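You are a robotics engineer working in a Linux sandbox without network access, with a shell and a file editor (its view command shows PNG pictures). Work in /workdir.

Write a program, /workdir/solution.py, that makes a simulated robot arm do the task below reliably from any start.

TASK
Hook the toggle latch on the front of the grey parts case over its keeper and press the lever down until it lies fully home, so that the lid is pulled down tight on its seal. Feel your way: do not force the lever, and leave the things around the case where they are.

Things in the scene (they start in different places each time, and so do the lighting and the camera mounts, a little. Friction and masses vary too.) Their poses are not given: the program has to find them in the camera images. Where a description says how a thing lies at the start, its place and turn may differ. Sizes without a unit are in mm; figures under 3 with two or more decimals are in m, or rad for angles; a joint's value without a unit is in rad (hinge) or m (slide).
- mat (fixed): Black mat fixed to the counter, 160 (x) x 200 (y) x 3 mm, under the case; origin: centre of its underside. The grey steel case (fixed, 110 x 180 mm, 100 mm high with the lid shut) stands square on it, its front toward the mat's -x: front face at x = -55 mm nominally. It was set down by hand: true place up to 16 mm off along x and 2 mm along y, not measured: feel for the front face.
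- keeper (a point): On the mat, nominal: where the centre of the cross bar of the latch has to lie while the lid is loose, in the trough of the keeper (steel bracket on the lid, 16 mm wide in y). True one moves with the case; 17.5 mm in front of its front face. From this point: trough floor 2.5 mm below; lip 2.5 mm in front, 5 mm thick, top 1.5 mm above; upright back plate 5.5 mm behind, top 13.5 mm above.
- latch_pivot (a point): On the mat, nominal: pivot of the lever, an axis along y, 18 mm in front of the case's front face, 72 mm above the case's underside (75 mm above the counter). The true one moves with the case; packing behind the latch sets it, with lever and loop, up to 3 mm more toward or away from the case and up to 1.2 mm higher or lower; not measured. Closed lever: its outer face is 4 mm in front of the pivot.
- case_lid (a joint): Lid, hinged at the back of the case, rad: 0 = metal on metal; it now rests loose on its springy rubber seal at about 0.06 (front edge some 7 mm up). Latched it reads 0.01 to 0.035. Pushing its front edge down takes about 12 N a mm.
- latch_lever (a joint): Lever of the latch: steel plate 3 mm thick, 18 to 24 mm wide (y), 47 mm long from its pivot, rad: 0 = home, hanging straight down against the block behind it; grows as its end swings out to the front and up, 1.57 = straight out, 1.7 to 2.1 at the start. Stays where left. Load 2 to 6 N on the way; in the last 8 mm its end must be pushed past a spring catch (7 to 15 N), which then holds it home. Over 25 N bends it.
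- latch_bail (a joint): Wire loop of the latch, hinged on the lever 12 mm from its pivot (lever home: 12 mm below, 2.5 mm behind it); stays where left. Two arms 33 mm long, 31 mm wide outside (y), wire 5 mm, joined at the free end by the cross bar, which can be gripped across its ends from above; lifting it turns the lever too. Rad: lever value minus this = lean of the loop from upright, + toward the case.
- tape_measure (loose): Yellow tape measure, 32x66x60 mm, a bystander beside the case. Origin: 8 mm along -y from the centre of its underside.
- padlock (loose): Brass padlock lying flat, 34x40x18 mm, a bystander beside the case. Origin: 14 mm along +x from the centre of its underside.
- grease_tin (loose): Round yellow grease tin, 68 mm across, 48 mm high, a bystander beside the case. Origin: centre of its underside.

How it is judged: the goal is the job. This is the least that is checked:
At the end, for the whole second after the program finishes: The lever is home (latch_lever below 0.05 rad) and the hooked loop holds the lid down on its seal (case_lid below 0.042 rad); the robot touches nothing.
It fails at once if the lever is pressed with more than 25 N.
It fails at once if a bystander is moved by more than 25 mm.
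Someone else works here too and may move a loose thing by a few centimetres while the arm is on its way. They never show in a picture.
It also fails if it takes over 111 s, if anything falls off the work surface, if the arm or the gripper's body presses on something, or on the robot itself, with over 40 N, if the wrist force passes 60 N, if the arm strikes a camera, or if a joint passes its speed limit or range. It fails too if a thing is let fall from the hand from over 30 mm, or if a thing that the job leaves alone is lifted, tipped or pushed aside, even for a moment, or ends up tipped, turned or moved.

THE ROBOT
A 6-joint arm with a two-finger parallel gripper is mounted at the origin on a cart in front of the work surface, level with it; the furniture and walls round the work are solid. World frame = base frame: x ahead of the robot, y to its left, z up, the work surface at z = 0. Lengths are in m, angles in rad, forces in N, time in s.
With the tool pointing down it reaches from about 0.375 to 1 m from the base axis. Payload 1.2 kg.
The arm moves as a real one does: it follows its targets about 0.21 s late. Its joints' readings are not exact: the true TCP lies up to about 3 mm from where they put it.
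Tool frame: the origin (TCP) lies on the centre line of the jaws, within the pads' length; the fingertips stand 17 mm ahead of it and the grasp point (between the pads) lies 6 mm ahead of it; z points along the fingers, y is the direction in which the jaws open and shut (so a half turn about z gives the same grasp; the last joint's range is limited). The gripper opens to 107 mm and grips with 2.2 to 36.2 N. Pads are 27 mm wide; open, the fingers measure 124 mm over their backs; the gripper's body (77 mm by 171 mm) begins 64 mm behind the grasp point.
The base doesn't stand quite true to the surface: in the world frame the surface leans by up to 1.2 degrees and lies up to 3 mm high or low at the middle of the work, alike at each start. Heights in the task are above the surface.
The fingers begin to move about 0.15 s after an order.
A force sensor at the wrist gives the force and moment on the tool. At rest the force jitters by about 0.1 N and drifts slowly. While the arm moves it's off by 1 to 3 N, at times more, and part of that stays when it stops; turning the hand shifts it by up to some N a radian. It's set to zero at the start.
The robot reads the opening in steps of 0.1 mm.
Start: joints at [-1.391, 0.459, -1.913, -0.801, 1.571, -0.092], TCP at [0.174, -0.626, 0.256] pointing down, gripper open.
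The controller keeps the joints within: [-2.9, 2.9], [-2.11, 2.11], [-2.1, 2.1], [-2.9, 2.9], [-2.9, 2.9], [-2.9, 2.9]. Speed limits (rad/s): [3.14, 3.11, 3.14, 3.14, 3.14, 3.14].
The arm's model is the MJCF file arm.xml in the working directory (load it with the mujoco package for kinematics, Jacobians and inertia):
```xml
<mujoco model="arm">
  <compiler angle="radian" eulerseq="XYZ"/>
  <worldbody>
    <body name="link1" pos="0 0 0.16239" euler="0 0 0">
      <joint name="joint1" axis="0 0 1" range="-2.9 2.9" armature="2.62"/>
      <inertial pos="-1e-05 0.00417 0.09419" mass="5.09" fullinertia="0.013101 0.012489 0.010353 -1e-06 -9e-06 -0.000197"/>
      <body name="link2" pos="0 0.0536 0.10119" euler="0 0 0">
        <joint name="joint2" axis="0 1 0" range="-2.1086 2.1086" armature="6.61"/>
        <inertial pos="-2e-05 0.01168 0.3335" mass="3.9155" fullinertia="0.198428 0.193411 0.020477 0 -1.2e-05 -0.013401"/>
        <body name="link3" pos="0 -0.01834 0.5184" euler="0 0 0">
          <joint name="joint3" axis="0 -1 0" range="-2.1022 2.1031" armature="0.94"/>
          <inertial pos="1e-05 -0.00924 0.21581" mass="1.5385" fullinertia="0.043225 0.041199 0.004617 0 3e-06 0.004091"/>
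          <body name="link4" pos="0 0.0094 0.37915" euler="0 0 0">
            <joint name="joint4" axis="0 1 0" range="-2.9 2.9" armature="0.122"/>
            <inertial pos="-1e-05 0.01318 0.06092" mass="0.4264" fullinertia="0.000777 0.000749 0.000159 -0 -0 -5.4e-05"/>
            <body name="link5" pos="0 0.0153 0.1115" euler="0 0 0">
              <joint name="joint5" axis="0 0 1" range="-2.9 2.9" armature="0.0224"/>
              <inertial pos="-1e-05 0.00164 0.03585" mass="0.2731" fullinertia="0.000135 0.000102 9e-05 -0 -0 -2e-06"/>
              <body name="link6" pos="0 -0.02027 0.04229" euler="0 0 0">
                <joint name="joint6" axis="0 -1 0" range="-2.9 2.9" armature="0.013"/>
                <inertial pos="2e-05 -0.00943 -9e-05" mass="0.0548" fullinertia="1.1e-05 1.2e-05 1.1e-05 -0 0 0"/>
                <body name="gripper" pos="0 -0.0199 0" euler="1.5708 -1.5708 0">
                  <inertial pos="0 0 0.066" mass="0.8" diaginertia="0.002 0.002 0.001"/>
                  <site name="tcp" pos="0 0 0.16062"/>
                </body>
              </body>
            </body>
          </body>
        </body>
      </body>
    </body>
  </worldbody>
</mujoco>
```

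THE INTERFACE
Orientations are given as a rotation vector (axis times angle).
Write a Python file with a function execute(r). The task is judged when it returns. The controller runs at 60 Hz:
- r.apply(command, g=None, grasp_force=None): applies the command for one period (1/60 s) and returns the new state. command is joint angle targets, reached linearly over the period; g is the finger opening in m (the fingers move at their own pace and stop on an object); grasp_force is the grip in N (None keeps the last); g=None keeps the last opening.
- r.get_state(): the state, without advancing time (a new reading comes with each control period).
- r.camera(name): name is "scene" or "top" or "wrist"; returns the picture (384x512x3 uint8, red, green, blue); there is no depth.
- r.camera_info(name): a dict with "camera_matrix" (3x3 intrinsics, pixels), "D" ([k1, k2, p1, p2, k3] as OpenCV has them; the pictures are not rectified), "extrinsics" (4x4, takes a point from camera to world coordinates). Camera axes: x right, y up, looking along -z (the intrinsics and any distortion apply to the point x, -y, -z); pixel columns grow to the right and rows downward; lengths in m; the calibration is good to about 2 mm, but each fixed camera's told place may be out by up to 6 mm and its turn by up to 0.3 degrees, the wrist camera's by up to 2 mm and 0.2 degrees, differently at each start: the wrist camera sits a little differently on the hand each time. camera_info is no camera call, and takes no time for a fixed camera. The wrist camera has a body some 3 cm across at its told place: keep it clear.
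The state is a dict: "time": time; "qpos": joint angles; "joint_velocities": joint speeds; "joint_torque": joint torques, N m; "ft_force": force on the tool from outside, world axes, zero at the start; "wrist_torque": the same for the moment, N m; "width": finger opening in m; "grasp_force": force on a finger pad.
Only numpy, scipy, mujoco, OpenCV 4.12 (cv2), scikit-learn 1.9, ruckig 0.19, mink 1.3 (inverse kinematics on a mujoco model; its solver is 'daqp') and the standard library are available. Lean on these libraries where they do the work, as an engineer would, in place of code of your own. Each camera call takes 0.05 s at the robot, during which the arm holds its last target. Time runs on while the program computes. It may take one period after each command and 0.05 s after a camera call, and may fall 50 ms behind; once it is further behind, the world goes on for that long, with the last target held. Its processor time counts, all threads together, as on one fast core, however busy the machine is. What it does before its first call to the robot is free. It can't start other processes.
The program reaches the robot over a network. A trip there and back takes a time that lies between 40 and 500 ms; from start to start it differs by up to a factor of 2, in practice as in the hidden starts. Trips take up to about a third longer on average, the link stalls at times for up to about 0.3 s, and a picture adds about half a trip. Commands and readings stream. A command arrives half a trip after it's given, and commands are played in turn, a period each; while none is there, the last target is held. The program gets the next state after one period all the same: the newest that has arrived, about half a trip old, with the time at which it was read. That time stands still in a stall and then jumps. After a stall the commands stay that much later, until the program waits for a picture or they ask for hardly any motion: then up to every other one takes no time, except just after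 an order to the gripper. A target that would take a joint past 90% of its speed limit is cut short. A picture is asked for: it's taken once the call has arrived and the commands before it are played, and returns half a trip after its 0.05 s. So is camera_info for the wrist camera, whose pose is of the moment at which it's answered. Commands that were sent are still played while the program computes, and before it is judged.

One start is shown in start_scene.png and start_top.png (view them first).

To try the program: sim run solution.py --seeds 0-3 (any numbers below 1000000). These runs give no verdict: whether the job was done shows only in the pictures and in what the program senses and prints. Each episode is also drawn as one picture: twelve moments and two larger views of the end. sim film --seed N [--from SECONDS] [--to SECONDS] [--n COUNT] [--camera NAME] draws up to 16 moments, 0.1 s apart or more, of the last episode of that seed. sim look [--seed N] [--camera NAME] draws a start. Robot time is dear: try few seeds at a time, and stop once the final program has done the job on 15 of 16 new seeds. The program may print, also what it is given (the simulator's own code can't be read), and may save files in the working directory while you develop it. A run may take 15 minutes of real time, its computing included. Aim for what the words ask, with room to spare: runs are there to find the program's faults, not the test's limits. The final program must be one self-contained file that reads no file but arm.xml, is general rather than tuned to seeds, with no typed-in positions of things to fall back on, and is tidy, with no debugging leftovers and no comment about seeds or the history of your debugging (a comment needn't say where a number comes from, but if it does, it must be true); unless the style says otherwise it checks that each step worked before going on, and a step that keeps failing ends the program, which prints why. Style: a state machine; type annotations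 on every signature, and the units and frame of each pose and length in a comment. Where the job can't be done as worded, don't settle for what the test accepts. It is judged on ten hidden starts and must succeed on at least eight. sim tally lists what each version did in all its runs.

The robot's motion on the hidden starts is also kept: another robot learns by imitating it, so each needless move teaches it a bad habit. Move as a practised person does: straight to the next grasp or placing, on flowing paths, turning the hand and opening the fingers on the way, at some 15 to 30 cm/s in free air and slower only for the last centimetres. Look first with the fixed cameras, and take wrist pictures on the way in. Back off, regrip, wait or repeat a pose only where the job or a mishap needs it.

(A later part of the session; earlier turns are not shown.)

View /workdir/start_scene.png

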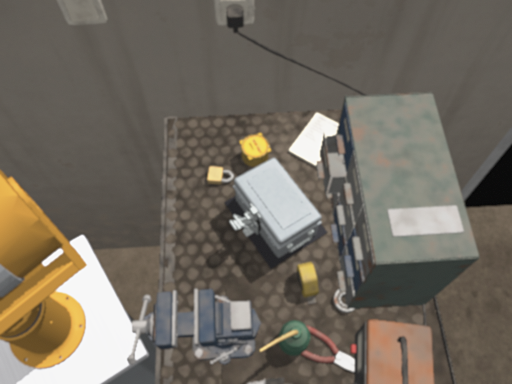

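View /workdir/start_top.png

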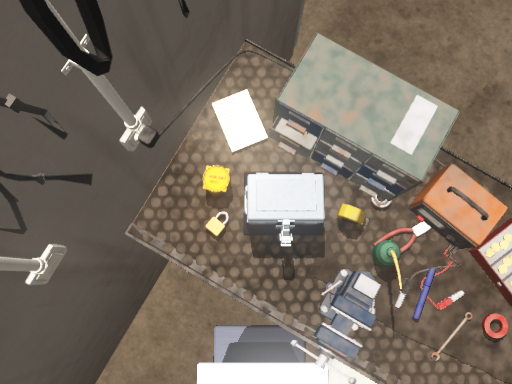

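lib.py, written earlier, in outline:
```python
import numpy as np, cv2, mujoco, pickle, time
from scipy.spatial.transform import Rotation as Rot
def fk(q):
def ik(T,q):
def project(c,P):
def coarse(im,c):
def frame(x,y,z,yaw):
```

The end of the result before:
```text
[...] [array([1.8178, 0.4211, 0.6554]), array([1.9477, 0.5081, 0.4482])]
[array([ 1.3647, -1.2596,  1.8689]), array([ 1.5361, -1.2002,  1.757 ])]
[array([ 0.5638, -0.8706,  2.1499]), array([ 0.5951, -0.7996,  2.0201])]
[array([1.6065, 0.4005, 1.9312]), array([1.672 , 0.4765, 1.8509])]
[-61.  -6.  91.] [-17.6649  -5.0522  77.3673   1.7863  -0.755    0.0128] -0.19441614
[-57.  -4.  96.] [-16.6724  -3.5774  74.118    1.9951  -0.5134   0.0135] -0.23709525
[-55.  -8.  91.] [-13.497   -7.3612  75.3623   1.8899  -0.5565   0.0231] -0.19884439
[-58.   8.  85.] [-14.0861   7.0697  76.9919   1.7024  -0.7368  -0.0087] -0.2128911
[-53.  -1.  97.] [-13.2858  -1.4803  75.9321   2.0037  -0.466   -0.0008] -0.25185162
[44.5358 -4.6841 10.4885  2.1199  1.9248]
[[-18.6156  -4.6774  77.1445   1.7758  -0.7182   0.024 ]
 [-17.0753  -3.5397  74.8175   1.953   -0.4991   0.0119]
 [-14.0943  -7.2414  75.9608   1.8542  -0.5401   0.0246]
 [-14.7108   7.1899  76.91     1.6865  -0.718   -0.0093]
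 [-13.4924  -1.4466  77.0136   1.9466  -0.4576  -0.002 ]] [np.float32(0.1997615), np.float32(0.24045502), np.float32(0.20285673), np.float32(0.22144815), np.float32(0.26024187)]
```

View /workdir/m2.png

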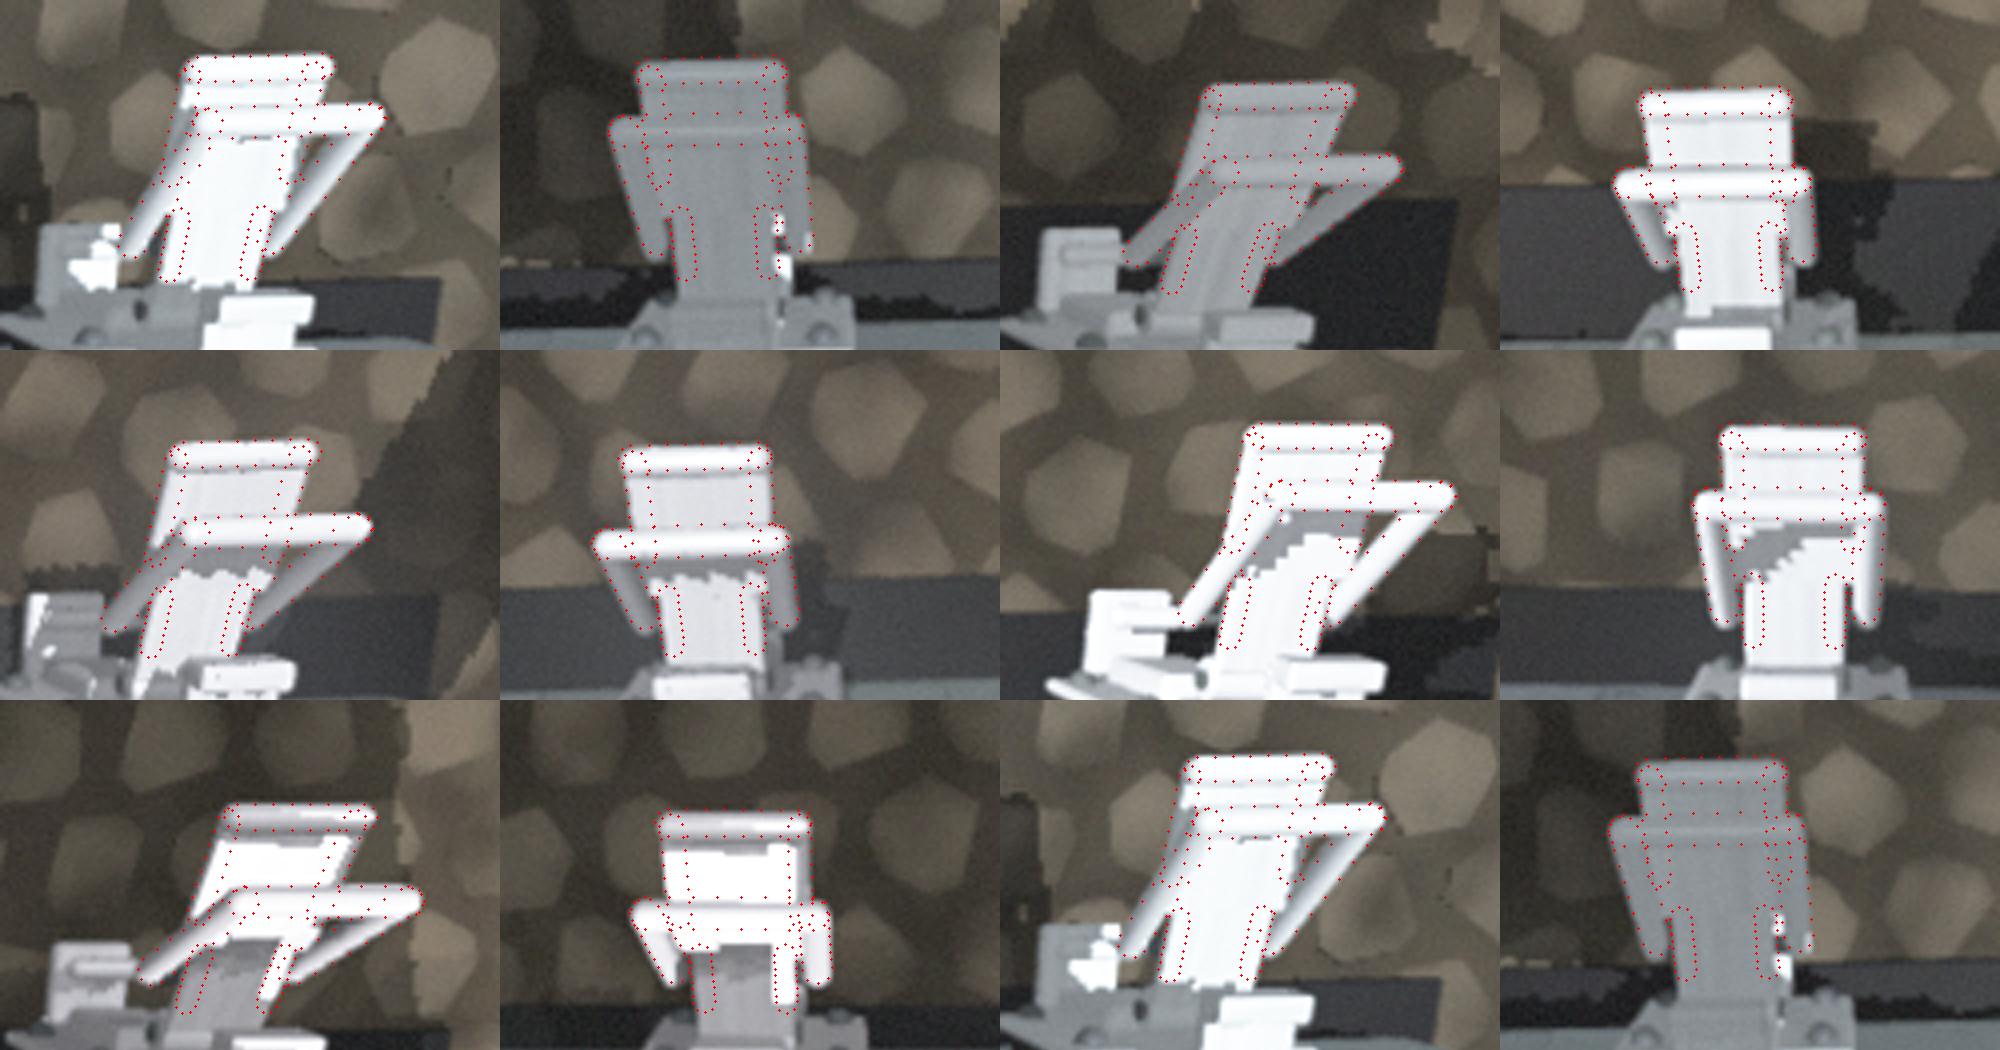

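```bash
cd /workdir; cat > solution.py <<'E'
"""Hook the toggle latch of the parts case over its keeper and press its lever home.

Units are m, rad, s and N unless a comment says px. A pose is a 4x4 matrix that takes points
from the named frame to its parent. The frames:
  world: the robot's base.
  latch: origin at the middle of the lever's pivot, x toward the case, y along the pivot, z up.
  tool:  origin at the TCP, z along the fingers, y along the jaws, x toward the wrist camera.
"""
from collections import deque
from enum import Enum, auto
from typing import Any, Callable, NamedTuple, Optional, Sequence

import cv2
import mink
import mujoco
import numpy as np
import ruckig
from numpy.typing import ArrayLike
from scipy.interpolate import BPoly, CubicSpline
from scipy.ndimage import map_coordinates
from scipy.optimize import minimize
from scipy.spatial.transform import Rotation

Array = np.ndarray

# Robot.
PERIOD = 1 / 60                # s
ELBOW_LIMIT = 2.07             # rad, joint 3, with a margin
FOLDED_WRIST = np.array([0.0, 0.7, -1.7, 2.3, -1.57, 0.0])  # rad, the IK branch that reaches in close
RAISED_ARM = np.array([0.12, -1.85])  # rad, joints 2 and 3, which the way in is drawn toward
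TIP_Z = 0.017                  # m, tool frame: the fingertips
PAD_HALF_WIDTH = 0.0135        # m, along tool x
RUBBER_HALF_WIDTH = 0.0124     # m, along tool x: the blue facing of a pad, as the pictures show it
RUBBER_THICKNESS = 0.0027      # m, along tool y
RUBBER_ROOT_Z = -0.0289        # m, tool frame
PINCH = np.array([-0.007, 0.0, TIP_Z - 0.005])   # m, tool frame: where the cross bar is held
NAIL = np.array([-PAD_HALF_WIDTH, 0.0, TIP_Z])   # m, tool frame: the edge that presses the lever

# Case and latch.
CASE_HALF = np.array([0.055, 0.090])  # m, along latch x and y
LID_HEIGHT = 0.106             # m, world z: the middle of the loose lid's top
PIVOT_HEIGHT = 0.075           # m, world z
PIVOT_TO_FACE = 0.018          # m, along latch x
LEVER_FACE = -0.004            # m behind the pivot, lever home: its outer face
HINGE = (0.012, 0.0025)        # m below and behind the pivot, lever home: the loop's hinge
BEAD = (0.0446, -0.004)        # m below and behind the pivot, lever home: the lever's rolled end
BEAD_RADIUS = 0.0021           # m
BEAD_HALF = 0.0105             # m, along latch y
LOOP_LENGTH = 0.033            # m
LOOP_WIDTH = 0.031             # m, along latch y
WIRE_RADIUS = 0.0025           # m
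TROUGH = np.array([0.0005, 0.0, 0.026])  # m, latch frame: the hooked cross bar, nominal

# Way of working.
VIEW_TILT = np.radians(10)     # rad, fingers pointing toward the case
SIDE_VIEW = np.array([0.046, -0.115, 0.100])   # m, latch frame: TCP for the first wrist picture
FRONT_VIEW = np.array([0.034, -0.010, 0.082])  # m, latch frame: TCP for the second
CARRY_HEIGHT = 0.0335          # m, latch z: the cross bar as it passes over the keeper's lip
PRESS_ARM = 0.039              # m from the pivot, along the lever
JAWS_CLEAR = 0.048             # m, finger opening
GRIP_FORCE = 10.0              # N
TRAVEL_SPEED = 0.30            # m/s
NEAR_SPEED = 0.18              # m/s
WORK_SPEED = 0.045             # m/s
FEEL_SPEED = 0.006             # m/s
CATCH_SPEED = 0.003            # m/s
TOUCH_FORCE = 3.0              # N
PRESS_LIMIT = 18.0             # N
MAX_TRIES = 3


class StepFailed(Exception):
    """A step did not have the effect it should have had."""


# ---------------------------------------------------------------- geometry

def make_pose(position: ArrayLike, axis: str = "z", angle: float = 0.0) -> Array:
    """Pose at a position (m, parent frame), turned by an angle (rad) about one axis."""
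    pose = np.eye(4)
    pose[:3, :3] = Rotation.from_euler(axis, angle).as_matrix()
    pose[:3, 3] = position
    return pose


def transform(pose: Array, points: Array) -> Array:
    """Points (m) of a frame in that frame's parent."""
    return points @ pose[:3, :3].T + pose[:3, 3]


def bezier(*controls: ArrayLike, count: int = 12) -> Array:
    """Samples of a Bezier curve, in the units and frame of its control points."""
    return BPoly(np.array(controls, float)[:, None], [0, 1])(np.linspace(0, 1, count))


def lever_point(lever: float, along: float, behind: float, y: float = 0.0) -> Array:
    """A point of the lever (m, latch frame) at a lever angle (rad); offsets in m, as when home."""
    sin, cos = np.sin(lever), np.cos(lever)
    return np.array([-along * sin + behind * cos, y, -along * cos - behind * sin])


def bar_point(lever: float, lean: float) -> Array:
    """Centre of the cross bar (m, latch frame) for the lever's angle and the loop's lean (rad)."""
    return lever_point(lever, *HINGE) + LOOP_LENGTH * np.array([np.sin(lean), 0.0, np.cos(lean)])


def latch_rods(lever: float, lean: float) -> tuple[Array, Array]:
    """Lever rim and loop as rods, the lever's end first: their ends (m, latch frame), radii (m)."""
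    hinge, bar = lever_point(lever, *HINGE), bar_point(lever, lean)
    half = np.array([0.0, LOOP_WIDTH / 2 - WIRE_RADIUS, 0.0])
    ends = [[lever_point(lever, *BEAD, y) for y in (-BEAD_HALF, BEAD_HALF)], [bar - half, bar + half]]
    radii = [BEAD_RADIUS, WIRE_RADIUS]
    for side in (-1, 1):
        ends.append([hinge + side * half, bar + side * half])
        ends.append([lever_point(lever, along, -0.0025, side * 0.0105) for along in (0.026, 0.043)])
        ends.append([lever_point(lever, along, -0.0025, side * 0.0075) for along in (0.008, 0.018)])
        radii += [WIRE_RADIUS, 0.0019, 0.0019]
    return np.array(ends), np.array(radii)


# ---------------------------------------------------------------- vision

class View(NamedTuple):
    """A picture and the camera that took it."""
    image: Array
    matrix: Array       # px
    distortion: Array
    pose: Array         # m, camera in the frame of the points that are projected

    def project(self, points: Array) -> Array:
        """Pixels (column, row) of points (m) in an array of any shape."""
        local = (points - self.pose[:3, 3]) @ self.pose[:3, :3]
        x, y = -local[..., 0] / local[..., 2], local[..., 1] / local[..., 2]
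        k1, k2, p1, p2, k3 = self.distortion
        r2 = x * x + y * y
        radial = 1 + r2 * (k1 + r2 * (k2 + r2 * k3))
        bent = np.stack([x * radial + 2 * p1 * x * y + p2 * (r2 + 2 * x * x),
                         y * radial + 2 * p2 * x * y + p1 * (r2 + 2 * y * y)], -1)
        return bent @ self.matrix[:2, :2].T + self.matrix[:2, 2]

    def contrast(self, pixels: Array, outward: Array) -> Array:
        """How much higher a one-channel image is just inside an outline (px) than just outside."""
        inside, outside = (map_coordinates(self.image, [p[..., 1], p[..., 0]], float, order=1, mode="nearest")
                           for p in (pixels - outward, pixels + outward))
        return inside - outside

    def rod_outlines(self, ends: Array, radii: Array) -> tuple[Array, Array]:
        """Points (px) round the pictures of rods (m), and the outward normals there."""
        run = np.linspace(0, 1, 8)
        share = np.r_[run, 1, 1, 1, run[::-1], 0, 0, 0][:, None, None]
        turn = np.radians([90] * 8 + [45, 0, -45] + [-90] * 8 + [-135, 180, 135])[:, None, None]
        pixels = self.project(ends)
        span = pixels[:, 1] - pixels[:, 0]
        axis = span / np.linalg.norm(span, axis=1, keepdims=True)
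        outward = axis * np.cos(turn) + axis[:, ::-1] * [1, -1] * np.sin(turn)
        depth = (self.pose[:3, 3] - ends.mean(1)) @ self.pose[:3, 2]
        return pixels[:, 0] + span * share + outward * (radii * self.matrix[0, 0] / depth)[:, None], outward


class Latch(NamedTuple):
    """The latch as measured."""
    pose: Array     # m, latch frame in the world
    lever: float    # rad from home
    lean: float     # rad of the loop from upright, + toward the case


def climb(score: Callable[[Array], float], start: Array, unit: ArrayLike) -> tuple[Array, float]:
    """Nearest maximum of a score, and its value; a unit of each parameter is about a pixel's worth."""
    best = minimize(lambda x: -10 * score(x * unit), start / unit, method="BFGS",
                    options={"eps": 0.01, "gtol": 0.03, "maxiter": 15})
    return best.x * unit, -best.fun / 10


def find_case(view: View) -> tuple[Array, float]:
    """Rough latch pose (m, world) from the pale outline of lid and lever, and the match (0 to 1)."""
    cell, half = 0.004, 32  # m, cells
    xs, ys = np.arange(0.2, 1.0, cell), np.arange(-0.5, 0.5, cell)  # m, world: ahead, within reach
    plane = np.stack(np.meshgrid(xs, ys, [LID_HEIGHT], indexing="ij"), -1)[:, :, 0]
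    pale = cv2.GaussianBlur(np.sqrt(view.image.min(2).astype(np.float32)), (0, 0), 0.7)
    plan = cv2.remap(pale, view.project(plane).astype(np.float32), None, cv2.INTER_LINEAR,
                     borderMode=cv2.BORDER_REPLICATE)
    x, y = np.mgrid[-half:half + 1, -half:half + 1] * cell
    matches = []
    for yaw in np.radians(np.arange(-45, 46, 3)):
        u, v = x * np.cos(yaw) + y * np.sin(yaw), y * np.cos(yaw) - x * np.sin(yaw)
        off_lid = np.maximum(abs(u) - CASE_HALF[0], abs(v) - CASE_HALF[1])  # m
        off_lever = np.maximum(abs(u + CASE_HALF[0] + 0.025) - 0.03, abs(v) - 0.014)  # m
        off = np.minimum(off_lid, off_lever)
        match = cv2.matchTemplate(plan, np.clip(0.75 - off / cell, 0, 1).astype(np.float32),
                                  cv2.TM_CCOEFF_NORMED, mask=(off < 0.02).astype(np.float32))
        _, score, _, (j, i) = cv2.minMaxLoc(np.where(abs(match) <= 1, match, 0))
        matches.append((score, xs[i + half], ys[j + half], yaw))
    score, centre_x, centre_y, yaw = max(matches)
    case = make_pose([centre_x, centre_y, 0], "z", yaw)
    return case @ make_pose([-CASE_HALF[0] - PIVOT_TO_FACE, 0, PIVOT_HEIGHT]), score


def find_mount_error(view: View, opening: float) -> tuple[Array, float]:
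    """Shift (m, tool frame) of the wrist camera that puts the blue pads where it sees them, and the fit.

    The view's pose is in the tool frame; the finger opening is in m.
    """
    colour = view.image.astype(np.float32)
    blue = np.clip((colour[..., 2] - colour[..., 0] - 12) / 45, 0, 1)
    pads = [np.array([[x, side * (opening / 2 + y), z] for x in (-RUBBER_HALF_WIDTH, RUBBER_HALF_WIDTH)
                      for y in (0, RUBBER_THICKNESS) for z in (RUBBER_ROOT_Z, TIP_Z)]) for side in (-1, 1)]

    def score(shift: Array) -> float:
        total = 0.0
        for pad in pads:
            corners = view.project(pad - shift)
            hull = corners[cv2.convexHull(corners.astype(np.float32), returnPoints=False).ravel()]
            edges = np.roll(hull, -1, 0) - hull
            lengths = np.linalg.norm(edges, axis=1)
            pixels = hull + edges * np.linspace(0.1, 0.9, 12)[:, None, None]
            outward = 1.2 * edges[:, ::-1] * [1, -1] / lengths[:, None]
            total += np.average(view.contrast(pixels, outward).mean(0), weights=lengths)
        return total / len(pads)

    error, fit = np.zeros(3), 0.0
    for blur in (3.0, 1.0):  # px
        view = view._replace(image=cv2.GaussianBlur(blue, (0, 0), blur))
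        error, fit = climb(score, error, 0.001)
    return error, fit


def steel_view(view: View, frame: Array) -> View:
    """A world view as seen from a frame (m, world), its image 1 on steel and 0 on counter and mat."""
    red, _, blue = cv2.split(view.image.astype(np.float32))
    steel = np.clip((np.minimum(blue, 2 * blue - red) - 50) / 110, 0, 1)
    return view._replace(image=cv2.GaussianBlur(steel, (0, 0), 0.7), pose=np.linalg.inv(frame) @ view.pose)


def find_latch(views: Sequence[View], rough: Array) -> tuple[Latch, float]:
    """Fit lever and loop to wrist pictures, near a rough latch pose (m, world); also gives the fit."""
    views = [steel_view(view, rough) for view in views]

    def score(guess: Array) -> float:
        """guess: pivot x, y, z (m, rough frame), then yaw, lever and lean (rad)."""
        ends, radii = latch_rods(*guess[4:])
        ends = transform(make_pose(guess[:3], "z", guess[3]), ends)
        return np.mean([view.contrast(*view.rod_outlines(ends, radii)).clip(0).mean() for view in views])

    bead, radius = (part[:1] for part in latch_rods(1.7, 0.0))
    shifts = np.mgrid[-18:25:1.5, -21:22:1.5, -24:25:2].reshape(3, -1).T / 1000  # m, rough frame
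    centre = bead[0].mean(0)
    votes = np.zeros(len(shifts))
    for view in views:
        pixels, outward = view.rod_outlines(bead, radius)
        votes += view.contrast(pixels + view.project(centre + shifts) - view.project(centre), outward).mean(0)
    end = centre + shifts[votes.argmax()]  # m, rough frame: the lever's end
    guesses = [np.r_[end - lever_point(lever, *BEAD), 0.0, lever, lean]
               for lever in np.arange(1.3, 2.3, 0.1) for lean in np.arange(-1.3, 0.55, 0.08)]
    best, fit = climb(score, max(guesses, key=score), [0.001] * 3 + [0.03] * 3)
    return Latch(rough @ make_pose(best[:3], "z", best[3]), best[4], best[5]), fit


# ---------------------------------------------------------------- arm

class Arm:
    """Kinematics, smooth motion and sensing."""

    def __init__(self, robot: Any) -> None:
        self.model = mink.Configuration(mujoco.MjModel.from_xml_path("arm.xml"))
        self.task = mink.FrameTask("tcp", "site", position_cost=1.0, orientation_cost=0.3)
        self.robot = robot
        self.state = robot.get_state()
        self.target = np.array(self.state["qpos"])  # rad, the last command
        self.speed = 0.0  # m/s, at the end of the last move
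        self.forces = deque([self.state["ft_force"]], maxlen=8)  # N, world axes
        self.lens = robot.camera_info("wrist")
        self.mount = np.linalg.inv(self.pose()) @ self.lens["extrinsics"]  # m, camera in the tool frame

    def forward(self, joints: Array) -> Array:
        """Tool pose (m, world) at joint angles (rad)."""
        self.model.update(joints)
        return self.model.get_transform_frame_to_world("tcp", "site").as_matrix()

    def inverse(self, pose: Array, near: Array) -> Array:
        """Joint angles (rad), near given ones, for a tool pose (m, world)."""
        self.model.update(near)
        self.task.set_target(mink.SE3.from_matrix(pose))
        for _ in range(30):
            if np.linalg.norm(self.task.compute_error(self.model)) < 2e-5:
                return self.model.q
            self.model.integrate_inplace(mink.solve_ik(self.model, [self.task], 1.0, "daqp", damping=1e-6), 1.0)
        raise StepFailed(f"{pose[:3, 3].round(3)} m is out of the arm's reach")

    def pose(self) -> Array:
        """Tool pose (m, world) as last read."""
        return self.forward(self.state["qpos"])

    def force(self, readings: int) -> Array:
        """Force on the tool (N, world axes), as the mean of the last readings."""
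        return np.mean(list(self.forces)[-readings:], axis=0)

    def step(self, joints: Array, opening: Optional[float] = None) -> None:
        """Command joint angles (rad) and perhaps a finger opening (m) for one period."""
        self.target = joints
        self.state = self.robot.apply(joints, opening, None if opening is None else GRIP_FORCE)
        self.forces.append(self.state["ft_force"])

    def wait(self, done: Callable[[], bool], timeout: float) -> bool:
        """Hold still until a condition is met, for at most the timeout (s)."""
        for _ in range(round(timeout / PERIOD)):
            if done():
                return True
            self.step(self.target)
        return done()

    def is_still(self) -> bool:
        """Whether the readings show the arm at rest at its target."""
        return (np.abs(self.state["qpos"] - self.target).max() < 0.001
                and np.abs(self.state["joint_velocities"]).max() < 0.01)

    def follow(self, path: Array, speed: float, end_speed: float = 0.0,
               stop: Optional[Callable[[], bool]] = None) -> bool:
        """Flow along joint angles (rad) that begin at the last command; True if `stop` ended it.

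        The speeds (m/s) are the TCP's, lowered where the joints turn much for little travel.
        """
        places = np.array([self.forward(joints)[:3, 3] for joints in path])
        steps = np.linalg.norm(np.diff(np.c_[places, 0.1 * path], axis=0), axis=1)
        distance = np.r_[0.0, np.cumsum(np.maximum(steps, 1e-7))]
        curve = CubicSpline(distance, path)
        request, timing = ruckig.InputParameter(1), ruckig.Trajectory(1)
        request.current_velocity = [self.speed]
        request.target_position, request.target_velocity = [distance[-1]], [end_speed]
        request.max_velocity, request.max_acceleration, request.max_jerk = [speed], [0.7], [5.0]
        ruckig.Ruckig(1).calculate(request, timing)
        self.speed = 0.0
        for time in np.arange(PERIOD, timing.duration + PERIOD, PERIOD):
            self.step(curve(np.clip(timing.at_time(time)[0][0], 0.0, distance[-1])))
            if stop is not None and stop():
                return True
        self.speed = end_speed
        return False

    def photograph(self) -> View:
        """A wrist picture (pose in the world), taken once the arm has caught up with its commands."""
        if not self.wait(lambda: np.abs(self.state["qpos"] - self.target).max() < 0.003, 2.0):
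            raise StepFailed("the arm did not arrive where it was to take a picture")
        image = self.robot.camera("wrist")
        return View(image, self.lens["camera_matrix"], self.lens["D"], self.forward(self.target) @ self.mount)


# ---------------------------------------------------------------- the job

class State(Enum):
    FIND_CASE = auto()
    APPROACH = auto()
    MEASURE = auto()
    GRIP = auto()
    HOOK = auto()
    PRESS = auto()
    WITHDRAW = auto()
    DONE = auto()
    FAILED = auto()


class Job:
    """The state machine: each state's method does one step, checks it and returns the next state."""

    def __init__(self, robot: Any) -> None:
        self.robot = robot
        self.arm = Arm(robot)
        self.latch = Latch(np.eye(4), 0.0, 0.0)
        self.tilt = VIEW_TILT  # rad, of the last command
        self.work_tilt = VIEW_TILT  # rad, for gripping and pressing
        self.no_load = np.zeros(3)  # N, world axes

    def tool_pose(self, place: Array, tilt: float, point: ArrayLike = (0, 0, 0)) -> Array:
        """Tool pose (m, world) with a point (m, tool frame) at a place (m, latch frame); tilt in rad."""
        return self.latch.pose @ make_pose(place, "y", np.pi - tilt) @ make_pose(np.negative(point))

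    def place_of(self, point: ArrayLike, joints: Array) -> Array:
        """Where (m, latch frame) a point (m, tool frame) lies at joint angles (rad)."""
        return transform(np.linalg.inv(self.latch.pose) @ self.arm.forward(joints), np.asarray(point))

    def commanded(self, point: ArrayLike = (0, 0, 0)) -> Array:
        return self.place_of(point, self.arm.target)

    def reached(self, point: ArrayLike) -> Array:
        return self.place_of(point, self.arm.state["qpos"])

    def load(self, readings: int = 3) -> Array:
        """Force on the tool (N, latch axes)."""
        return (self.arm.force(readings) - self.no_load) @ self.latch.pose[:3, :3]

    def move(self, point: ArrayLike, places: Array, speed: float, tilt: Optional[float] = None,
             end_speed: float = 0.0, stop: Optional[Callable[[], bool]] = None) -> bool:
        tilts = np.linspace(self.tilt, self.tilt if tilt is None else tilt, len(places))
        path = [self.arm.target]
        for place, angle in zip(places[1:], tilts[1:]):
            path.append(self.arm.inverse(self.tool_pose(place, angle, point), path[-1]))
        self.tilt = tilts[-1]
        return self.arm.follow(np.array(path), speed, end_speed, stop)

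    def feel(self, point: Array, goal: Array, force: float) -> bool:
        start = self.commanded(point)
        way = (goal - start) / np.linalg.norm(goal - start)
        touched = self.move(point, bezier(start, goal, count=3), FEEL_SPEED, stop=lambda: -self.load() @ way > force)
        if touched:
            self.move(point, bezier(self.commanded(point), self.reached(point), count=2), WORK_SPEED)
        print("feel", touched, self.arm.state["time"], self.commanded(point) * 1000, self.load())
        return touched

    def find_case(self) -> State:
        for name in ("top", "scene"):
            info = self.robot.camera_info(name)
            view = View(self.robot.camera(name), info["camera_matrix"], info["D"], info["extrinsics"])
            rough, match = find_case(view)
            if match > 0.7:
                self.latch = self.latch._replace(pose=rough)
                return State.APPROACH
        raise StepFailed("the case shows in neither fixed camera")

    def approach(self) -> State:
        start = self.arm.target
        goal = self.arm.inverse(self.tool_pose(SIDE_VIEW, VIEW_TILT), FOLDED_WRIST)
        via = np.linspace(start, goal, 4)
        via[1:3, 1:3] = RAISED_ARM
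        self.arm.follow(bezier(*via, count=40), TRAVEL_SPEED)
        return State.MEASURE

    def measure(self) -> State:
        side = self.arm.photograph()
        opening = self.arm.state["width"]
        self.arm.step(self.arm.target, JAWS_CLEAR)
        self.move((0, 0, 0), bezier(SIDE_VIEW, FRONT_VIEW, count=4), TRAVEL_SPEED)
        front = self.arm.photograph()
        error, fit = find_mount_error(side._replace(pose=self.arm.mount), opening)
        fix = np.linalg.inv(self.arm.mount) @ make_pose(error) @ self.arm.mount
        print("mount", error * 1000, fit)
        rough = self.latch.pose
        self.latch, fit = find_latch([view._replace(pose=view.pose @ fix) for view in (side, front)], rough)
        print("latch", self.latch.pose[:3, 3], (np.linalg.inv(rough) @ self.latch.pose)[:3, 3] * 1000, self.latch[1:], fit)
        reach = np.linalg.norm(self.latch.pose[:2, 3])
        self.work_tilt = np.radians(np.interp(reach, [0.43, 0.52], [16, 30]))
        return State.GRIP

    def grip(self) -> State:
        bar = bar_point(self.latch.lever, self.latch.lean)
        self.move(PINCH, bezier(self.commanded(PINCH), bar + [0, 0, 0.035], bar), NEAR_SPEED, self.work_tilt)
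        self.arm.step(self.arm.target, 0.0)
        self.arm.wait(lambda: self.arm.state["width"] < LOOP_WIDTH + 0.006, 1.5)
        self.no_load = self.arm.force(5)
        self.arm.wait(lambda: False, 0.5)
        print("grip", self.arm.state["time"], self.arm.state["width"], self.arm.state["grasp_force"], self.load())
        return State.HOOK

    def hook(self) -> State:
        levers, leans = np.linspace(self.latch.lever, 2.03, 8), np.linspace(self.latch.lean, 0.3, 8)
        self.move(PINCH, np.array([bar_point(*angles) for angles in zip(levers, leans)]), WORK_SPEED, end_speed=FEEL_SPEED,
                  stop=lambda: np.linalg.norm(self.load()) > 12)
        self.feel(PINCH, np.array([0.009, 0, CARRY_HEIGHT - 0.001]), TOUCH_FORCE)
        self.feel(PINCH, np.array([self.commanded(PINCH)[0] - 0.002, 0, TROUGH[2] - 0.006]), 5.0)
        self.arm.step(self.arm.target, JAWS_CLEAR)
        self.arm.wait(lambda: self.arm.state["width"] > LOOP_WIDTH + 0.004, 1.5)
        return State.PRESS

    def press(self) -> State:
        here = self.commanded(NAIL)
        above = np.array([-0.036, 0, 0.022])
        self.move(NAIL, bezier(here, [-0.03, 0, here[2] + 0.004], above), NEAR_SPEED)
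        self.arm.photograph()
        self.arm.step(self.arm.target, 0.0)
        self.arm.wait(lambda: self.arm.state["width"] < 0.01, 1.5)
        self.no_load = self.arm.force(8)
        arc = [lever_point(lever, PRESS_ARM, LEVER_FACE) for lever in np.linspace(1.7, 0.28, 10)]
        self.move(NAIL, np.array([above] + arc), WORK_SPEED, end_speed=CATCH_SPEED, stop=lambda: np.linalg.norm(self.load()) > 14)
        arc = [lever_point(lever, PRESS_ARM, LEVER_FACE) for lever in np.linspace(0.28, -0.08, 5)]
        print(self.move(NAIL, np.array(arc), 0.002, stop=lambda: np.linalg.norm(self.load(1)) > PRESS_LIMIT))
        return State.WITHDRAW

    def withdraw(self) -> State:
        here = self.commanded()
        self.move((0, 0, 0), bezier(here, here + [-0.03, 0, 0], [here[0] - 0.02, 0, 0.07], [0, 0, 0.075]), NEAR_SPEED)
        self.arm.photograph()
        return State.DONE

    def run(self) -> None:
        steps = {State.FIND_CASE: self.find_case, State.APPROACH: self.approach, State.MEASURE: self.measure,
                 State.GRIP: self.grip, State.HOOK: self.hook, State.PRESS: self.press, State.WITHDRAW: self.withdraw}
        state = State.FIND_CASE
        while state in steps:
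            state = steps[state]()


def execute(r: Any) -> None:
    cv2.setNumThreads(1)
    Job(r).run()
E
cat > wrap.py <<'E'

import pickle as _pk
class _R:
    def __init__(s,r):s.r=r;s.log=[];s.pics=[];s.job=None
    def apply(s,c,g=None,f=None):
        st=s.r.apply(c,g,f);s.log.append((np.array(c),g,st,s.job.no_load.copy()));
        return st
    def get_state(s):return s.r.get_state()
    def camera_info(s,n):return s.r.camera_info(n)
    def camera(s,n):
        im=s.r.camera(n);s.pics.append((n,im,s.job.arm.target.copy(),len(s.log),s.job.latch.pose));return im
def execute(r):
    cv2.setNumThreads(1);np.set_printoptions(precision=3,suppress=True,legacy='1.25')
    w=_R(r);w.job=Job(w)
    try:w.job.run()
    finally:_pk.dump(dict(log=w.log,pics=w.pics,latch=tuple(w.job.latch),mount=w.job.arm.mount,lens=w.job.arm.lens),open('d/run_SEED.pkl','wb'))
E
cat > go.sh <<'E'
for s in "$@"; do (cat solution.py; sed "s/SEED/$s/" wrap.py; cat ${EXTRA:-/dev/null}) > dev.py; sim run dev.py --seeds $s; done
E
cat > clr.py <<'E'
from solution import *
import lib,itertools
from lib import fk,ik,D
def box(P,c,yaw,h):
    q=np.abs((P-c)@make_pose([0,0,0],'z',yaw)[:3,:3])-h;return np.linalg.norm(np.maximum(q,0),axis=1)+np.minimum(q.max(1),0)
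OB={'cab':([.707,-.213,.15],-.523,[.087,.17,.153]),'drawer':([.68,-.07,.15],-.523,[.03,.055,.04]),'vice':([.26,-.215,.08],-.523,[.125,.06,.09]),'can':([.39,-.305,.075],0,[.065,.035,.08]),'chg':([.55,-.5,.08],-.7,[.09,.11,.1]),'box':([.42,-.72,.1],-.9,[.12,.15,.1])}
def pts(q):
    T=fk(q);P=[[x,y,z] for x in(-.0385,0,.0385) for y in np.linspace(-.086,.086,7) for z in(-.13,-.09,-.058)]+[[x,y,.017] for x in(-.013,.013) for y in(-.062,.062)]
    P=list(transform(T,np.array(P)));R=[0]*len(P)
    P.append(transform(T,np.array([.0726,.016,-.14])));R.append(.025)
    for a in(-.04,-.02,0,.02,.04):P.append(D.xpos[4]+a*D.xmat[4].reshape(3,3)[:,1]);R.append(.035)
    for i in(5,6):P.append(D.xpos[i].copy());R.append(.035)
    return np.array(P),np.array(R)
def clear(qs):
    return {k:int(1000*min((box(p,*v)-r).min() for p,r in map(pts,qs))) for k,v in OB.items()}
q0=np.array([-1.391, 0.459, -1.913, -0.801, 1.571, -0.092])
for x,y,yaw in [(.61,-.08,-.3),(.61,-.08,.3),(.61,.08,-.3),(.61,.08,.3),(.55,0,0),(.55,-.08,.3),(.485,-.08,.3),(.485,-.08,-.3),(.485,0,0),(.485,.08,.3)]:
    L=make_pose([x,y,0],'z',yaw)@make_pose([-.073,0,.075]);tp=lambda p,t,pt=(0,0,0):L@make_pose(p,'y',np.pi-t)@make_pose(np.negative(pt))
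    g=ik(tp(SIDE_VIEW,VIEW_TILT),FOLDED_WRIST);via=np.linspace(q0,g,4);via[1:3,1:3]=RAISED_ARM;P=bezier(*via,count=40)
    X=np.array([fk(q)[:3,3] for q in P])
    t=np.radians(np.interp(np.linalg.norm(L[:2,3]),[.43,.52],[16,30]))
    W=[ik(tp(lever_point(l,.039,-.004),t,NAIL),g) for l in np.linspace(1.9,0,12)]+[ik(tp(TROUGH,t,PINCH),g)]
    print((x,y,yaw),clear(P),'len %.2f zmax %.2f'%(np.linalg.norm(np.diff(X,axis=0),axis=1).sum(),X[:,2].max()),'\n    work',clear(W),np.min(W,0)[2].round(3),np.max(W,0)[3].round(2))
E
python clr.py
```

```text
(0.61, -0.08, -0.3) {'cab': 0, 'drawer': 49, 'vice': 100, 'can': 63, 'chg': 60, 'box': 79} len 0.90 zmax 0.45 
    work {'cab': 77, 'drawer': 98, 'vice': 96, 'can': 141, 'chg': 223, 'box': 396} -1.938 1.7
(0.61, -0.08, 0.3) {'cab': -64, 'drawer': 32, 'vice': 134, 'can': 107, 'chg': 52, 'box': 79} len 0.95 zmax 0.45 
    work {'cab': 17, 'drawer': 82, 'vice': 17, 'can': 41, 'chg': 112, 'box': 250} -1.837 1.83
(0.61, 0.08, -0.3) {'cab': 0, 'drawer': 32, 'vice': 132, 'can': 114, 'chg': 135, 'box': 79} len 0.97 zmax 0.45 
    work {'cab': 158, 'drawer': 155, 'vice': 235, 'can': 297, 'chg': 381, 'box': 556} -1.85 1.77
(0.61, 0.08, 0.3) {'cab': -24, 'drawer': -16, 'vice': 156, 'can': 153, 'chg': 112, 'box': 79} len 1.01 zmax 0.45 
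    work {'cab': 96, 'drawer': 97, 'vice': 142, 'can': 200, 'chg': 291, 'box': 454} -1.932 1.72
(0.55, 0, 0) {'cab': 14, 'drawer': 83, 'vice': 97, 'can': 69, 'chg': 88, 'box': 79} len 0.92 zmax 0.45 
    work {'cab': 118, 'drawer': 124, 'vice': 88, 'can': 183, 'chg': 270, 'box': 430} -2.053 1.74
(0.55, -0.08, 0.3) {'cab': -32, 'drawer': 78, 'vice': 94, 'can': 65, 'chg': 40, 'box': 79} len 0.91 zmax 0.45 
    work {'cab': 55, 'drawer': 125, 'vice': -11, 'can': 44, 'chg': 125, 'box': 247} -1.955 1.83
(0.485, -0.08, 0.3) {'cab': 22, 'drawer': 136, 'vice': 59, 'can': 26, 'chg': 61, 'box': 79} len 0.88 zmax 0.45 
    work {'cab': 82, 'drawer': 144, 'vice': -24, 'can': 51, 'chg': 143, 'box': 254} -2.041 1.89
(0.485, -0.08, -0.3) {'cab': 74, 'drawer': 157, 'vice': 5, 'can': 15, 'chg': 96, 'box': 79} len 0.84 zmax 0.45 
    work {'cab': 120, 'drawer': 137, 'vice': 43, 'can': 127, 'chg': 229, 'box': 376} -2.122 1.8
(0.485, 0, 0) {'cab': 50, 'drawer': 138, 'vice': 53, 'can': 42, 'chg': 98, 'box': 79} len 0.89 zmax 0.45 
    work {'cab': 143, 'drawer': 147, 'vice': 66, 'can': 183, 'chg': 271, 'box': 424} -2.147 1.79
(0.485, 0.08, 0.3) {'cab': 19, 'drawer': 95, 'vice': 117, 'can': 98, 'chg': 109, 'box': 79} len 0.96 zmax 0.45 
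    work {'cab': 157, 'drawer': 147, 'vice': 104, 'can': 211, 'chg': 312, 'box': 463} -2.12 1.81
```

```bash
cd /workdir; for s in $(seq 28 69); do p=$(sim look --seed $s --camera top | cut -d' ' -f2); mv $p d/top_$s.png; done
cat > t8.py <<'E'
from solution import *
import pickle,glob
np.set_printoptions(precision=3,suppress=True)
o=pickle.load(open(glob.glob('d/p0*')[0],'rb'));c=o['top'][1]
sift=cv2.SIFT_create(contrastThreshold=.02);mask=np.zeros((384,512),'u1');cv2.fillPoly(mask,[np.array([[250,35],[135,225],[420,383],[511,383],[511,280],[400,200],[280,130]])],255)
k0,d0=sift.detectAndCompute(cv2.imread('d/top_0.png'),mask);R=[]
for s in range(70):
    im=cv2.imread(f'd/top_{s}.png');k,d=sift.detectAndCompute(im,None)
    m=[a for a,b in cv2.BFMatcher().knnMatch(d0,d,2) if a.distance<.8*b.distance]
    H,i=cv2.estimateAffinePartial2D(np.float32([k[a.trainIdx].pt for a in m]),np.float32([k0[a.queryIdx].pt for a in m]),ransacReprojThreshold=2)
    L,sc=find_case(View(cv2.warpAffine(im,H,(512,384))[...,::-1],c['camera_matrix'],c['D'],c['extrinsics']))
    R.append([s,*transform(L,np.array([.073,0,0]))[:2],np.arctan2(L[1,0],L[0,0]),sc,np.linalg.norm(L[:2,3])])
R=np.array(R);np.save('d/dist.npy',R);print(R[np.argsort(R[:,2])]);print(R.min(0),R.max(0))
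A=[]
for s,i in((20,0),(25,0)):
    v=pickle.load(open(f'd/v_{s}.pkl','rb'));A.append(cv2.resize(v['w'][i][0][:200,:300,::-1],None,fx=3,fy=3,interpolation=cv2.INTER_CUBIC))
cv2.imwrite('m.png',np.hstack(A))
E
python t8.py
```

View /workdir/m.png

```text
[[31.     0.596 -0.072  0.     0.915  0.528]
 [ 0.     0.536 -0.068 -0.157  0.926  0.467]
 [30.     0.508 -0.06  -0.314  0.917  0.44 ]
 [ 9.     0.592 -0.06   0.052  0.9    0.523]
 [15.     0.524 -0.056  0.052  0.91   0.455]
 [25.     0.508 -0.056 -0.052  0.932  0.438]
 [60.     0.512 -0.056 -0.052  0.924  0.442]
 [67.     0.572 -0.056 -0.105  0.923  0.502]
 [39.     0.54  -0.052  0.     0.942  0.47 ]
 [62.     0.54  -0.052 -0.157  0.924  0.47 ]
 [11.     0.504 -0.052  0.     0.932  0.434]
 [17.     0.576 -0.052 -0.105  0.926  0.505]
 [29.     0.528 -0.044 -0.262  0.924  0.458]
 [36.     0.524 -0.04  -0.105  0.934  0.453]
 [32.     0.548 -0.036  0.     0.938  0.476]
 [26.     0.58  -0.036  0.105  0.913  0.509]
 [10.     0.544 -0.032  0.     0.928  0.472]
 [ 2.     0.556 -0.032 -0.157  0.92   0.484]
 [51.     0.596 -0.032 -0.157  0.867  0.524]
 [27.     0.596 -0.032 -0.105  0.883  0.524]
 [ 5.     0.528 -0.032 -0.105  0.931  0.456]
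 [22.     0.528 -0.032  0.105  0.929  0.457]
 [49.     0.556 -0.028  0.     0.921  0.484]
 [43.     0.516 -0.024  0.314  0.926  0.449]
 [20.     0.508 -0.024 -0.157  0.922  0.436]
 [42.     0.504 -0.024  0.367  0.932  0.439]
 [13.     0.548 -0.02  -0.157  0.933  0.476]
 [37.     0.516 -0.012  0.105  0.939  0.444]
 [ 8.     0.516 -0.012 -0.105  0.923  0.443]
 [48.     0.512 -0.012  0.419  0.934  0.447]
 [14.     0.524 -0.008  0.314  0.934  0.456]
 [ 4.     0.592  0.    -0.262  0.879  0.522]
 [64.     0.6    0.004 -0.105  0.853  0.528]
 [ 3.     0.572  0.008 -0.209  0.919  0.501]
 [44.     0.504  0.008  0.262  0.946  0.434]
 [46.     0.528  0.008  0.105  0.92   0.455]
 [33.     0.552  0.008 -0.367  0.904  0.485]
 [63.     0.528  0.012 -0.157  0.93   0.456]
 [38.     0.516  0.012 -0.157  0.93   0.445]
 [16.     0.572  0.016 -0.052  0.922  0.499]
 [53.     0.516  0.02  -0.052  0.929  0.444]
 [34.     0.528  0.02   0.052  0.943  0.455]
 [57.     0.52   0.02  -0.262  0.938  0.451]
 [52.     0.544  0.02  -0.262  0.919  0.475]
 [23.     0.584  0.024 -0.209  0.905  0.514]
 [66.     0.52   0.028  0.262  0.932  0.45 ]
 [19.     0.512  0.028 -0.209  0.943  0.443]
 [40.     0.588  0.032 -0.262  0.876  0.52 ]
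 [54.     0.536  0.032 -0.157  0.932  0.466]
 [24.     0.528  0.036 -0.157  0.922  0.458]
 [47.     0.596  0.04  -0.209  0.883  0.527]
 [41.     0.604  0.044  0.157  0.841  0.533]
 [69.     0.54   0.044  0.314  0.927  0.471]
 [59.     0.564  0.052 -0.052  0.923  0.494]
 [56.     0.588  0.052 -0.052  0.905  0.518]
 [50.     0.576  0.052  0.262  0.913  0.507]
 [ 6.     0.532  0.056 -0.262  0.938  0.468]
 [65.     0.504  0.056 -0.262  0.918  0.44 ]
 [68.     0.528  0.056  0.157  0.924  0.458]
 [35.     0.512  0.06   0.052  0.945  0.443]
 [55.     0.588  0.06  -0.157  0.886  0.521]
 [61.     0.516  0.06  -0.105  0.918  0.449]
 [28.     0.576  0.064 -0.262  0.911  0.512]
 [ 7.     0.572  0.064 -0.157  0.936  0.506]
 [58.     0.504  0.064 -0.157  0.931  0.438]
 [18.     0.548  0.068  0.105  0.925  0.479]
 [21.     0.512  0.072 -0.157  0.934  0.448]
 [12.     0.556  0.072 -0.209  0.93   0.492]
 [45.     0.54   0.072  0.367  0.911  0.474]
 [ 1.     0.564  0.076 -0.209  0.909  0.501]]
[ 0.     0.504 -0.072 -0.367  0.841  0.434] [69.     0.604  0.076  0.419  0.946  0.533]
```

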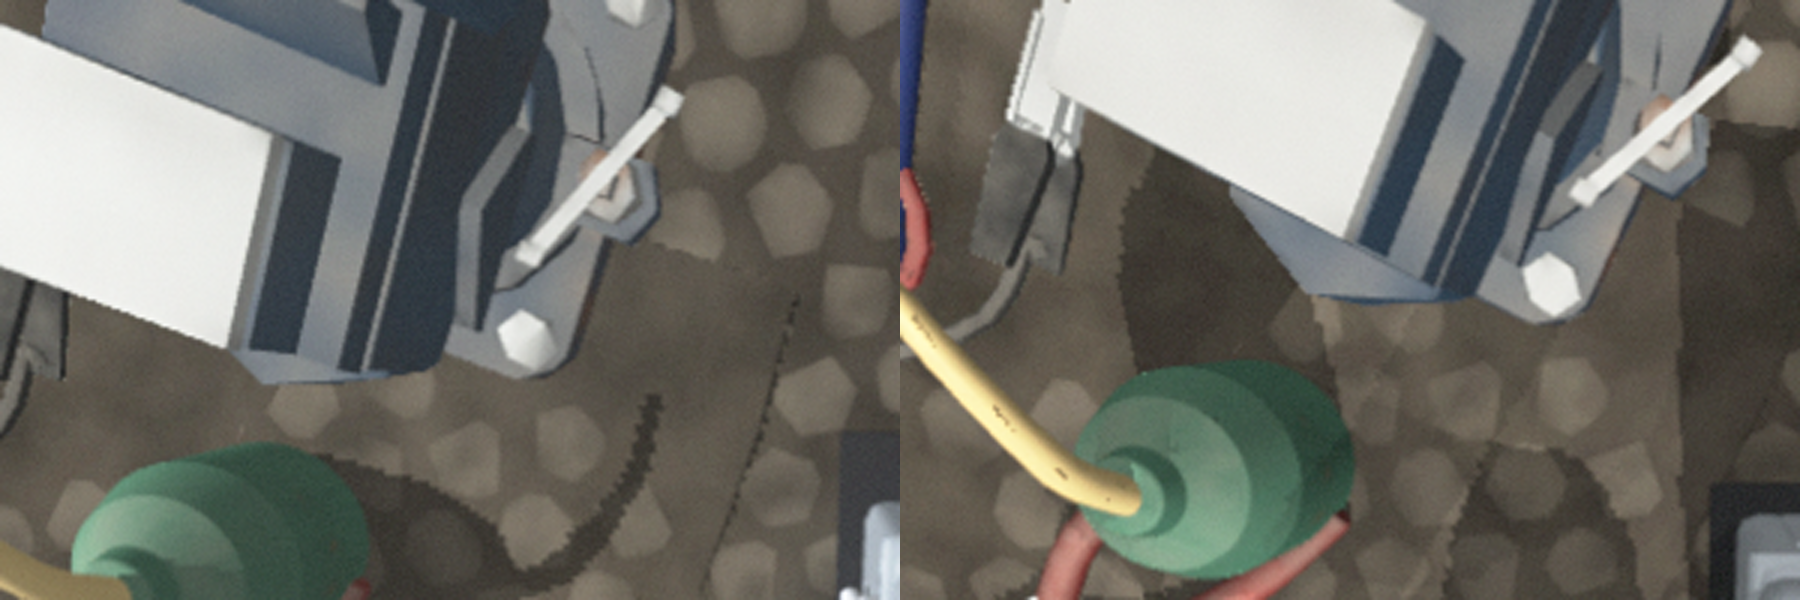

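```bash
cd /workdir; sed -n '1,/^q0=/p' clr.py > clrlib.py; cat > opt.py <<'E'
from clrlib import *
np.set_printoptions(precision=3,suppress=True)
R=np.load('d/dist.npy');SV=np.array([.040,-.10,.105])
Ls=[make_pose([x,y,0],'z',yaw)@make_pose([-.073,0,.075]) for _,x,y,yaw,*_ in R]
G=[ik(L@make_pose(SV,'y',np.pi-VIEW_TILT),FOLDED_WRIST) for L in Ls]
def path(g,x,n=24):
    v=np.linspace(q0,g,4);v[1:3,1:3]=x[:4].reshape(2,2);v[1:3,3:]=q0[3:]+x[4:6,None]*(g-q0)[3:];return bezier(*v,count=n)
def cost(x):
    c=0
    for s in (31,9,30,42,41):
        P=path(G[s],x);X=np.array([fk(q)[:3,3] for q in P]);d=np.diff(X,axis=0);l=np.linalg.norm(d,axis=1);t=d/l[:,None]
        c+=l.sum()+.15*(np.diff(t,axis=0)**2).sum()+.05*np.linalg.norm(np.diff(P,axis=0),axis=1).sum()
        A=[pts(q) for q in P];p=np.concatenate([a[0] for a in A]);r=np.concatenate([a[1] for a in A])
        for k,v in OB.items():c+=60*(np.maximum(0,.07-(box(p,*v)-r).reshape(len(P),-1).min(1))**2).sum()
    return c
x=minimize(cost,[.2,-1.9,.3,-1.9,.4,.9],method='L-BFGS-B',bounds=[(0,1),(-2.05,-1.5)]*2+[(0,1)]*2,options=dict(eps=1e-4,maxiter=40)).x;print(x)
C=[clear(path(g,x,30)) for g in G];print({k:min(c[k] for c in C) for k in OB})
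X=np.array([fk(q)[:3,3] for q in path(G[0],x,16)]);print(X,np.linalg.norm(np.diff(X,axis=0),axis=1).sum())
C=[];E=[]
for L,g in zip(Ls,G):
    r=np.linalg.norm(L[:2,3]);t0=np.radians(np.interp(r,[.42,.52],[8,24]));t1=np.radians(np.interp(r,[.42,.52],[16,26]))
    tp=lambda p,t,pt:L@make_pose(p,'y',np.pi-t)@make_pose(np.negative(pt))
    W=[ik(tp(lever_point(l,.039,-.004),t,NAIL),g) for l,t in zip(np.linspace(2.1,0,12),np.linspace(t0,t1,12))]+[ik(tp(TROUGH,t0,PINCH),g)];C.append(clear(W));E.append(np.min(W,0)[2])
print({k:min(c[k] for c in C) for k in OB},min(E))
E
python opt.py
```

```text
[ 0.461 -1.5    0.    -2.05   0.319  0.947]
{'cab': -8, 'drawer': 21, 'vice': 17, 'can': 47, 'chg': 104, 'box': 79}
[[ 0.175 -0.626  0.255]
 [ 0.169 -0.615  0.263]
 [ 0.157 -0.594  0.282]
 [ 0.144 -0.571  0.313]
 [ 0.137 -0.555  0.351]
 [ 0.145 -0.547  0.389]
 [ 0.171 -0.543  0.415]
 [ 0.212 -0.536  0.421]
 [ 0.263 -0.516  0.407]
 [ 0.312 -0.477  0.376]
 [ 0.353 -0.421  0.34 ]
 [ 0.383 -0.356  0.306]
 [ 0.407 -0.292  0.278]
 [ 0.429 -0.236  0.252]
 [ 0.455 -0.192  0.223]
 [ 0.488 -0.162  0.18 ]] 0.7907835999007312
{'cab': 53, 'drawer': 90, 'vice': 25, 'can': 98, 'chg': 174, 'box': 310} -2.052235234829568
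```

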